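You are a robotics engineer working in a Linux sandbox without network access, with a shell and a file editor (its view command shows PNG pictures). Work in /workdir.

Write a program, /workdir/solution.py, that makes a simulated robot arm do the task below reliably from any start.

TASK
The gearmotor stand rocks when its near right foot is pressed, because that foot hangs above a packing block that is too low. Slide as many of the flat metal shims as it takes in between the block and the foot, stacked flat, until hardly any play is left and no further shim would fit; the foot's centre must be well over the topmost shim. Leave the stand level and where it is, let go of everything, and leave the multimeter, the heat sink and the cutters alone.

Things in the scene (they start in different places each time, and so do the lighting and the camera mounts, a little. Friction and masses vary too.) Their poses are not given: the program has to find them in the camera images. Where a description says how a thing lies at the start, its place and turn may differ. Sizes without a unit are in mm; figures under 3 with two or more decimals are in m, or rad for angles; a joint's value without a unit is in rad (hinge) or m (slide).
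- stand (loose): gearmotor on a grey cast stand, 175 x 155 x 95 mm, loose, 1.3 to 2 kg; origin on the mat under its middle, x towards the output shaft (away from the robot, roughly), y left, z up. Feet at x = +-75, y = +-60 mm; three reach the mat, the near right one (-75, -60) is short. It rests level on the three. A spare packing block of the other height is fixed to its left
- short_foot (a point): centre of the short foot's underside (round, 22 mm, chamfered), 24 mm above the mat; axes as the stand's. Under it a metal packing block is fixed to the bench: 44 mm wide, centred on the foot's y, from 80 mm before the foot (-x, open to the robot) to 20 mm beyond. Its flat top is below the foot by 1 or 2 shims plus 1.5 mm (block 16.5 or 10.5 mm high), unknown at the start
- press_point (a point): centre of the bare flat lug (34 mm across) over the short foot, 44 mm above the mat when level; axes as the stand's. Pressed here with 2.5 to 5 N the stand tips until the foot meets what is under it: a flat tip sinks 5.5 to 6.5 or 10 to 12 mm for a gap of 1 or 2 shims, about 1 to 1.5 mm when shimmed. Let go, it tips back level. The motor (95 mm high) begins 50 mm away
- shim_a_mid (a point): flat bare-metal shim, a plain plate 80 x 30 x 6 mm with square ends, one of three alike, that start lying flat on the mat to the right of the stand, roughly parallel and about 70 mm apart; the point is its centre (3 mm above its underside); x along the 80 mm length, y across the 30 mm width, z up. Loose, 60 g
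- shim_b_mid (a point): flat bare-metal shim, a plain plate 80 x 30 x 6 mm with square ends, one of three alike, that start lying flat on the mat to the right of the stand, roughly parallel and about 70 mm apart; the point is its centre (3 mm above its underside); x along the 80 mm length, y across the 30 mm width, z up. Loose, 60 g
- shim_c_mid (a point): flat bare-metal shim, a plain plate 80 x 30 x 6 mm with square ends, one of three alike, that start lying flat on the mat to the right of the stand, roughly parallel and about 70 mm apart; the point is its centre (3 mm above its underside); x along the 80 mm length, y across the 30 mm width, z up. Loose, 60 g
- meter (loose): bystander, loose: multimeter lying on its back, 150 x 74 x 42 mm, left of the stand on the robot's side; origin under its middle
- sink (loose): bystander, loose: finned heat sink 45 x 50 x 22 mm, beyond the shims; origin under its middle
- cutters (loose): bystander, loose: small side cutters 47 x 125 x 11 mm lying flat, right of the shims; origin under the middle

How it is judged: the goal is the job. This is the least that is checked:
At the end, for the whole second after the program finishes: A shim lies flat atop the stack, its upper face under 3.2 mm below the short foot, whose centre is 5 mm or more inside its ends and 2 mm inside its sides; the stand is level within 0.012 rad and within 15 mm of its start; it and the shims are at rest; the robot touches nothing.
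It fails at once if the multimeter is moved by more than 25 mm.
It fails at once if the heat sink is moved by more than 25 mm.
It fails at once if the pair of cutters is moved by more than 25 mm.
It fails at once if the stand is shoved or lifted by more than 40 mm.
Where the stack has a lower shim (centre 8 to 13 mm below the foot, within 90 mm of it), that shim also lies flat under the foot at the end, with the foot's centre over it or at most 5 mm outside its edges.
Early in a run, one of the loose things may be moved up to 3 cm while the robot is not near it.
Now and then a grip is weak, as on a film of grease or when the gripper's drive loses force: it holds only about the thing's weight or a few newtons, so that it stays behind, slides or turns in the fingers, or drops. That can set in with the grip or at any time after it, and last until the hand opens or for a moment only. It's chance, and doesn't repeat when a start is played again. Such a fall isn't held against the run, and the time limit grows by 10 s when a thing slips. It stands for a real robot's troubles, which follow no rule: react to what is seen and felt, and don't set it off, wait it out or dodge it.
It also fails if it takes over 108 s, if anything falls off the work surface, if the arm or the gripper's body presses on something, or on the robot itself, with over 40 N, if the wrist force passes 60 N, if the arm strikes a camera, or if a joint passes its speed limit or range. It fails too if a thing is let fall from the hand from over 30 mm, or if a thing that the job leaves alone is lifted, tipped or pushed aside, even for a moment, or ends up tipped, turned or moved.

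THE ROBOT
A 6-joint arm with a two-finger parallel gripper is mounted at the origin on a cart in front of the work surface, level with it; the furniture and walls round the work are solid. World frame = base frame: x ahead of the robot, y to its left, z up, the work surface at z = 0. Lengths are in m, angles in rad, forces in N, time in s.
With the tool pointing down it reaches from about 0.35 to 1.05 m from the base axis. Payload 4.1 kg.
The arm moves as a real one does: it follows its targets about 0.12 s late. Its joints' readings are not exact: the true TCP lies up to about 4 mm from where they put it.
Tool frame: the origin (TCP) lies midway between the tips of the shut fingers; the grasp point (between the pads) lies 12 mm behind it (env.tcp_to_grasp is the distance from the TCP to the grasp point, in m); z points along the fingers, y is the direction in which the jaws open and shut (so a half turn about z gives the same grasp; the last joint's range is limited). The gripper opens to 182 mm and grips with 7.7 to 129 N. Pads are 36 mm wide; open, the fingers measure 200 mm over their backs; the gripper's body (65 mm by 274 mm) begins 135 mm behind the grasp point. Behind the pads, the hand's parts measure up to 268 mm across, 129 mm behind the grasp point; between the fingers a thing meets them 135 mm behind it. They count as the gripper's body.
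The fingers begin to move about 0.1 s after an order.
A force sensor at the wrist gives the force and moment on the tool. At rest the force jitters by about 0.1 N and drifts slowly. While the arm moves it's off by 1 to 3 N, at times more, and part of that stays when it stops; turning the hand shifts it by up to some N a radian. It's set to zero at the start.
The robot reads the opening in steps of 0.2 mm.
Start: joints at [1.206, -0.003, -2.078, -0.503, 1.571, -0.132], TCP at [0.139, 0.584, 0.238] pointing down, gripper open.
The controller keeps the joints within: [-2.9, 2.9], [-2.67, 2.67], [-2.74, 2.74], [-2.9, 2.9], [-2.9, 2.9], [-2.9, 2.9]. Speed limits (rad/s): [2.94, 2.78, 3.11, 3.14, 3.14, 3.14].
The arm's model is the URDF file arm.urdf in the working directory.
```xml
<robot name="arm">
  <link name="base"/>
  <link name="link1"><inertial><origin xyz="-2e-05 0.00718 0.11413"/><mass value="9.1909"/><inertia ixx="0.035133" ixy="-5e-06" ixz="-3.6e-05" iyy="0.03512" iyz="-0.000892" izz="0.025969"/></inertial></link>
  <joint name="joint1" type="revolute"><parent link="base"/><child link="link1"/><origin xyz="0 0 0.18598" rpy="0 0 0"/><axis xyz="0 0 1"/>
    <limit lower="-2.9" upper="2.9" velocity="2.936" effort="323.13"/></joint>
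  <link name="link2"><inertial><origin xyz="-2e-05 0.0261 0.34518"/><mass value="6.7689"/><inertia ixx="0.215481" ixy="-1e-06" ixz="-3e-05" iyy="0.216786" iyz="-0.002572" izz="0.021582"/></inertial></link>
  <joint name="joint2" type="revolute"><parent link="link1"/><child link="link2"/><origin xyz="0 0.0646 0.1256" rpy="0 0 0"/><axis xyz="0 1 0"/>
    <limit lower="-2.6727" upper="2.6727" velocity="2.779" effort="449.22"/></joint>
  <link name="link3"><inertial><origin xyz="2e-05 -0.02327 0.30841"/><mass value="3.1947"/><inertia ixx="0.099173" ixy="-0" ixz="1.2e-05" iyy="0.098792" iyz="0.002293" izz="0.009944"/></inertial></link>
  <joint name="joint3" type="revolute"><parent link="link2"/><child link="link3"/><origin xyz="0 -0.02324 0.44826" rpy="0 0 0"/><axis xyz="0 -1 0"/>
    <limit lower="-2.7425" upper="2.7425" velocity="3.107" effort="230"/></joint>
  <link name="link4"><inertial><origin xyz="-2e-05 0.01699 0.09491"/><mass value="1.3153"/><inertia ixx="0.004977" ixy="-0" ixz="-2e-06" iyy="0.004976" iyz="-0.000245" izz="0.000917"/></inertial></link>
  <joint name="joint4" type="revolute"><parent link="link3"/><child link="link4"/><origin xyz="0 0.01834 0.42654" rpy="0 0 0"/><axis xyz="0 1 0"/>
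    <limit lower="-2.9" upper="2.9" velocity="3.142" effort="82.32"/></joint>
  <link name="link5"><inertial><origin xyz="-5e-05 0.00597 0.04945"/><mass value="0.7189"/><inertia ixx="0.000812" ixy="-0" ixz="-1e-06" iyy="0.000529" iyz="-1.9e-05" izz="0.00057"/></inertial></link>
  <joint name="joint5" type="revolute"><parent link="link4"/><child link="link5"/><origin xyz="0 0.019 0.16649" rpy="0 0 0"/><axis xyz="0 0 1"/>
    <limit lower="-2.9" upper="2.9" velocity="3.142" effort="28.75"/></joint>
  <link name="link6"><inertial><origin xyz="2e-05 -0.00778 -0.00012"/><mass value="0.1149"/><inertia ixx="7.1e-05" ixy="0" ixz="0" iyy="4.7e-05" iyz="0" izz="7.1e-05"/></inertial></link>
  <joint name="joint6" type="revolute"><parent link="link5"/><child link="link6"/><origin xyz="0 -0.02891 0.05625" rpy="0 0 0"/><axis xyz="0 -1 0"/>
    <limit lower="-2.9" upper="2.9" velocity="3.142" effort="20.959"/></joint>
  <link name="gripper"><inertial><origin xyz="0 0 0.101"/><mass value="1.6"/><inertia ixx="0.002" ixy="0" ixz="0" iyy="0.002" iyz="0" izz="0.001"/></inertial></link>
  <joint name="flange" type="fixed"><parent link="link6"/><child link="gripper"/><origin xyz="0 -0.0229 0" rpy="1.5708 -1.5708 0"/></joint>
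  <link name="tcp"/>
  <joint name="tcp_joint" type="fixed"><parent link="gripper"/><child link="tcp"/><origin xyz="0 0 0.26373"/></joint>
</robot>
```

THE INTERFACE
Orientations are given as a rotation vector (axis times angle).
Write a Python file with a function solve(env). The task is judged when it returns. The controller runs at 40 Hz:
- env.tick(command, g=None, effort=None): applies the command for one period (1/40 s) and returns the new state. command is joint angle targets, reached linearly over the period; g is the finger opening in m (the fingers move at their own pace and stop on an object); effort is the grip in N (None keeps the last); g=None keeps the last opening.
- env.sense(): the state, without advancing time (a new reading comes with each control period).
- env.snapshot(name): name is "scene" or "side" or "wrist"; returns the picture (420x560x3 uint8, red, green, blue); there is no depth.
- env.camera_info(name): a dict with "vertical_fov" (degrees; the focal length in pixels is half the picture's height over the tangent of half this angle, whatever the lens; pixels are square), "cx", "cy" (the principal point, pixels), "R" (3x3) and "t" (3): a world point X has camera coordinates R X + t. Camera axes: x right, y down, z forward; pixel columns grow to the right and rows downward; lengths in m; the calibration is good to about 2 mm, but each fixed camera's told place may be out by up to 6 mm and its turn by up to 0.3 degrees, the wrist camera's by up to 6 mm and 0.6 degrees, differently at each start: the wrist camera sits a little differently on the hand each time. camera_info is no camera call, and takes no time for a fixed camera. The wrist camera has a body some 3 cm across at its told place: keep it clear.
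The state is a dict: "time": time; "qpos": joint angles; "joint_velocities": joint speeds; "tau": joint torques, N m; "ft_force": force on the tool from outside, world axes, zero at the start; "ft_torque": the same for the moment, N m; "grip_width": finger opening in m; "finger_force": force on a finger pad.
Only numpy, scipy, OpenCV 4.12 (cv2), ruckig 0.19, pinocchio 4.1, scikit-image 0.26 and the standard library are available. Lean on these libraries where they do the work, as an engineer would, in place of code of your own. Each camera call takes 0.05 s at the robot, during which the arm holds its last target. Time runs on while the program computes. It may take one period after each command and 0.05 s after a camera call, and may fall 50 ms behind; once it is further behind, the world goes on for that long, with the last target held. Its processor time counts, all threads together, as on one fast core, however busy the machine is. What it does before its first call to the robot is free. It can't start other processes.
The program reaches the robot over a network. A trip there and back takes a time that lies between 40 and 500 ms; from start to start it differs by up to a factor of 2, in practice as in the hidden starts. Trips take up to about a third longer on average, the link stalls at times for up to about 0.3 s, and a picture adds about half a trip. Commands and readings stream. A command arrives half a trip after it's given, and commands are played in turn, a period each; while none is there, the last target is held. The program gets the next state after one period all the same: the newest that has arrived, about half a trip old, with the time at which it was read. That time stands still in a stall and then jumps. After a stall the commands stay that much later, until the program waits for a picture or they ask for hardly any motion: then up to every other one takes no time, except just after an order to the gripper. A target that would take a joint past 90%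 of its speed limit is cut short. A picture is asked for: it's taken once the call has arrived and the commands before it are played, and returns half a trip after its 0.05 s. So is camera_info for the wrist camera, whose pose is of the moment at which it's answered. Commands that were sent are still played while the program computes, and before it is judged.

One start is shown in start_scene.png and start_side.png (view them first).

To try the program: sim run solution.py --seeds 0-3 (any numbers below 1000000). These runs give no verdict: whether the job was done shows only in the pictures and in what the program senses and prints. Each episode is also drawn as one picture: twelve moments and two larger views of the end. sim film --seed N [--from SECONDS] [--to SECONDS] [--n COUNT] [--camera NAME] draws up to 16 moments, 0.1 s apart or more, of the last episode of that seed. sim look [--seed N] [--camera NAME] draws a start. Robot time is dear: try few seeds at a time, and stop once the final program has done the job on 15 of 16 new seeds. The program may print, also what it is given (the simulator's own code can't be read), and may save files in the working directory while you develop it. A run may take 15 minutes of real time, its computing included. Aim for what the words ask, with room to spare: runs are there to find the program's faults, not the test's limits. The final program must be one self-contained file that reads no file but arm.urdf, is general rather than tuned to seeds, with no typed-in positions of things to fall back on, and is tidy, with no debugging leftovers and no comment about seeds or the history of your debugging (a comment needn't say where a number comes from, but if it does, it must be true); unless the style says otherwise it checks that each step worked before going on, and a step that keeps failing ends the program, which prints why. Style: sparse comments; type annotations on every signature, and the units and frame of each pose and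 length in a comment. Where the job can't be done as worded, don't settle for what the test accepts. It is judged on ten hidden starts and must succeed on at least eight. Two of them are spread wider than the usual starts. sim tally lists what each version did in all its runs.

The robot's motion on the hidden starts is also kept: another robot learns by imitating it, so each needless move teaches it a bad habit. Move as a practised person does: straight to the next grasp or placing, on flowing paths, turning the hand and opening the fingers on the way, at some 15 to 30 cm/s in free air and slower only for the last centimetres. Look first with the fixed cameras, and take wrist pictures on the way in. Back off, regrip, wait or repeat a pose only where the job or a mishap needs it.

View /workdir/start_scene.png

View /workdir/start_side.png

```bash
cd /workdir; ls -la; sim --help; cat arm.urdf | head -5; nproc; python -V
```

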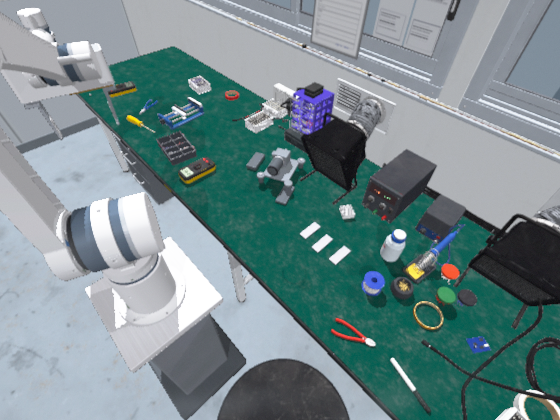

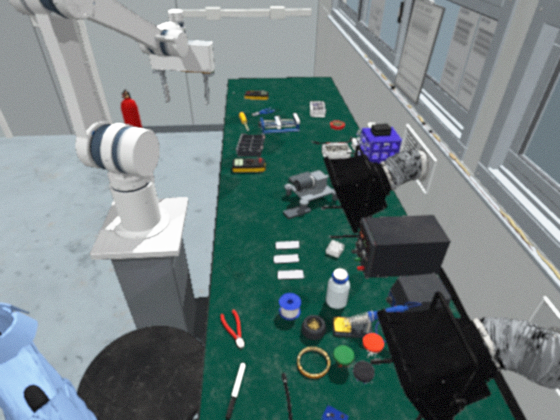

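```text
total 784
drwxr-xr-x  3 agent agent   4096 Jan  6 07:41 .
drwxr-xr-x 23 root  root    4096 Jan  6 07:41 ..
-rw-r--r--  1 agent agent   3058 Jan  1  1970 arm.urdf
drwxr-xr-x  2 agent agent   4096 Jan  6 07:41 pics
-rw-r--r--  1 agent agent 376453 Jan  1  1970 start_scene.png
-rw-r--r--  1 agent agent 409367 Jan  1  1970 start_side.png
usage: sim [-h] {run,look,film,tally} ...

positional arguments:
  {run,look,film,tally}

options:
  -h, --help            show this help message and exit
<robot name="arm">
  <link name="base"/>
  <link name="link1"><inertial><origin xyz="-2e-05 0.00718 0.11413"/><mass value="9.1909"/><inertia ixx="0.035133" ixy="-5e-06" ixz="-3.6e-05" iyy="0.03512" iyz="-0.000892" izz="0.025969"/></inertial></link>
  <joint name="joint1" type="revolute"><parent link="base"/><child link="link1"/><origin xyz="0 0 0.18598" rpy="0 0 0"/><axis xyz="0 0 1"/>
    <limit lower="-2.9" upper="2.9" velocity="2.936" effort="323.13"/></joint>
4
Python 3.13.15
```

```bash
cd /workdir; sim run --help; sim look --help; sim film --help; sim tally --help; ls pics; sim look --seed 1; sim look --seed 1 --camera wrist; ls pics
```

```text
usage: sim run [-h] [--seeds SEEDS] [--film] program

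positional arguments:
  program

options:
  -h, --help     show this help message and exit
  --seeds SEEDS
  --film
usage: sim look [-h] [--seed SEED] [--camera CAMERA]

options:
  -h, --help       show this help message and exit
  --seed SEED
  --camera CAMERA
usage: sim film [-h] [--seed SEED] [--from START] [--to STOP] [--n N]
                [--camera CAMERA]

options:
  -h, --help       show this help message and exit
  --seed SEED
  --from START
  --to STOP
  --n N
  --camera CAMERA
usage: sim tally [-h] [program]

positional arguments:
  program

options:
  -h, --help  show this help message and exit
picture: /workdir/pics/look_1.png
picture: /workdir/pics/look_2.png
look_1.png
look_2.png
```

View /workdir/pics/look_1.png

View /workdir/pics/look_2.png

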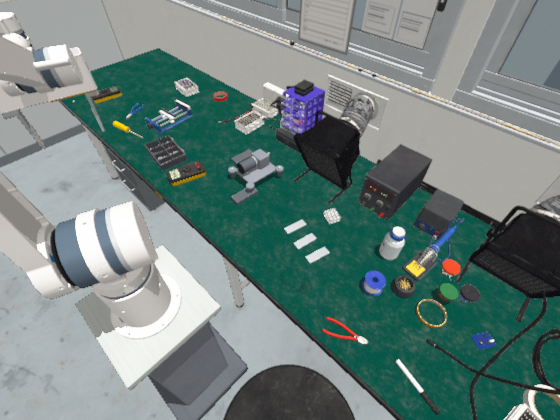

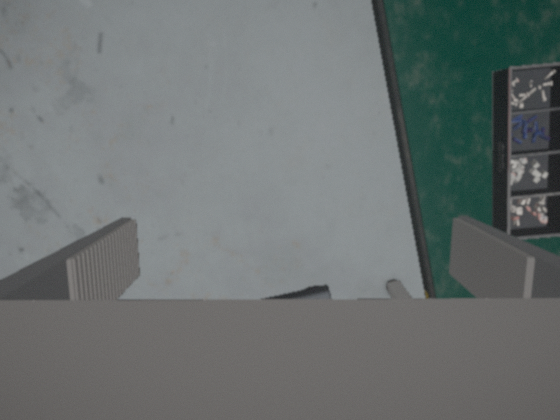

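```bash
cd /workdir; mkdir -p dev data; cat > dev/grab.py <<'E'
import numpy as np, pickle, time, os
def solve(env):
    d={}
    s=env.sense(); print(s, env.tcp_to_grasp, [a for a in dir(env) if not a.startswith('_')])
    for c in ['scene','side','wrist']:
        d[c]=(env.snapshot(c),env.camera_info(c)); print(env.sense()['time'])
        print(c,d[c][1])
    d['s']=s
    n=len([f for f in os.listdir('/workdir/data') if f.startswith('g')])
    pickle.dump(d,open(f'/workdir/data/g{n}.pkl','wb'))
E
sim run dev/grab.py --seeds 0-1; ls data
```

```text
seed 0: ran (2.4 s)
  peaks (forces smoothed over 0.04 s; joint_speed as a share of its limit): {'wrist_N': 0.02, 'joint_speed': 0.0}
  printed:
    {'time': 0.0, 'qpos': array([ 1.20547424, -0.00296675, -2.07830439, -0.50315243,  1.5707982 ,
           -0.13156798]), 'joint_velocities': array([ 0.00076526, -0.00048117, -0.00159036, -0.00102067, -0.00140059,
           -0.00011328]), 'tau': array([ 3.97278119e-02, -4.00464622e+01,  3.71659576e+01, -6.50284353e+00,
           -2.52783327e-03,  2.19809996e-02]), 'ft_force': array([0., 0., 0.]), 'ft_torque': array([-6.64674756e-05, -9.35218616e-04,  5.65723467e-04]), 'finger_force': 0.0, 'grip_width': 0.182178} 0.0115 ['IKError', 'camera_info', 'sense', 'snapshot', 'tcp_to_grasp', 'tick']
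    0.2333
    scene {'vertical_fov': 68.32240957259081, 'cx': 280.7649989198918, 'cy': 204.8943442625563, 'R': array([[ 0.68847556, -0.72488723, -0.02323601],
           [-0.55702227, -0.50798192, -0.65702402],
           [ 0.46446484,  0.46528795, -0.75351146]]), 't': array([-0.38869769,  0.27543214,  0.94121327])}
    0.5417
    side {'vertical_fov': 57.601240097695914, 'cx': 277.9663750183425, 'cy': 215.1477255127392, 'R': array([[ 0.99380861, -0.10946898, -0.01899976],
           [-0.08129498, -0.59988585, -0.79594478],
           [ 0.07573358,  0.79256136, -0.605071  ]]), 't': array([-0.50305639,  0.04831274,  1.42527344])}
    1.0167
    wrist {'vertical_fov': 52.00100197024202, 'cx': 281.6969896451084, 'cy': 205.87679248472233, 'R': array([[ 9.72785498e-01, -2.31706513e-01, -6.82542594e-04],
           [-2.27436659e-01, -9.55413828e-01,  1.88300248e-01],
           [-4.42825045e-02, -1.83020515e-01, -9.82111272e-01]]), 't': array([0.01216341, 0.56380044, 0.59675371])}
seed 1: ran (2.04 s)
  peaks (forces smoothed over 0.04 s; joint_speed as a share of its limit): {'wrist_N': 0.02, 'joint_speed': 0.0}
  printed:
    {'time': 0.0, 'qpos': array([ 1.2055059 , -0.00293773, -2.07834855, -0.50318395,  1.57080714,
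           -0.13148423]), 'joint_velocities': array([-0.00037481,  0.0003225 , -0.00134721, -0.00040313,  0.00177188,
            0.00132523]), 'tau': array([  0.05164809, -40.11854405,  37.19316383,  -6.49468018,
             0.05821524,   0.05118241]), 'ft_force': array([0., 0., 0.]), 'ft_torque': array([0.01083972, 0.00722606, 0.00408452]), 'finger_force': 0.0, 'grip_width': 0.182178} 0.0115 ['IKError', 'camera_info', 'sense', 'snapshot', 'tcp_to_grasp', 'tick']
    0.15
    scene {'vertical_fov': 68.32240957259081, 'cx': 280.7649989198918, 'cy': 204.8943442625563, 'R': array([[ 0.69540781, -0.71860929, -0.00294363],
           [-0.53769111, -0.51760453, -0.66556279],
           [ 0.47675597,  0.46442032, -0.74633605]]), 't': array([-0.40085279,  0.29767647,  0.92033   ])}
    0.375
    side {'vertical_fov': 57.601240097695914, 'cx': 277.9663750183425, 'cy': 215.1477255127392, 'R': array([[ 0.99595276, -0.08942853, -0.00897998],
           [-0.06320566, -0.62585199, -0.77737657],
           [ 0.06389951,  0.77479793, -0.6289714 ]]), 't': array([-0.5065314 ,  0.01686433,  1.44033453])}
    0.6917
    wrist {'vertical_fov': 52.00100197024202, 'cx': 281.6969896451084, 'cy': 205.87679248472233, 'R': array([[ 9.72785495e-01, -2.31706529e-01, -6.82591248e-04],
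           [-2.27436662e-01, -9.55413809e-01,  1.88300343e-01],
           [-4.42825761e-02, -1.83020596e-01, -9.82111254e-01]]), 't': array([0.01217207, 0.56380083, 0.59675543])}
2 run
g0.pkl
g1.pkl
```

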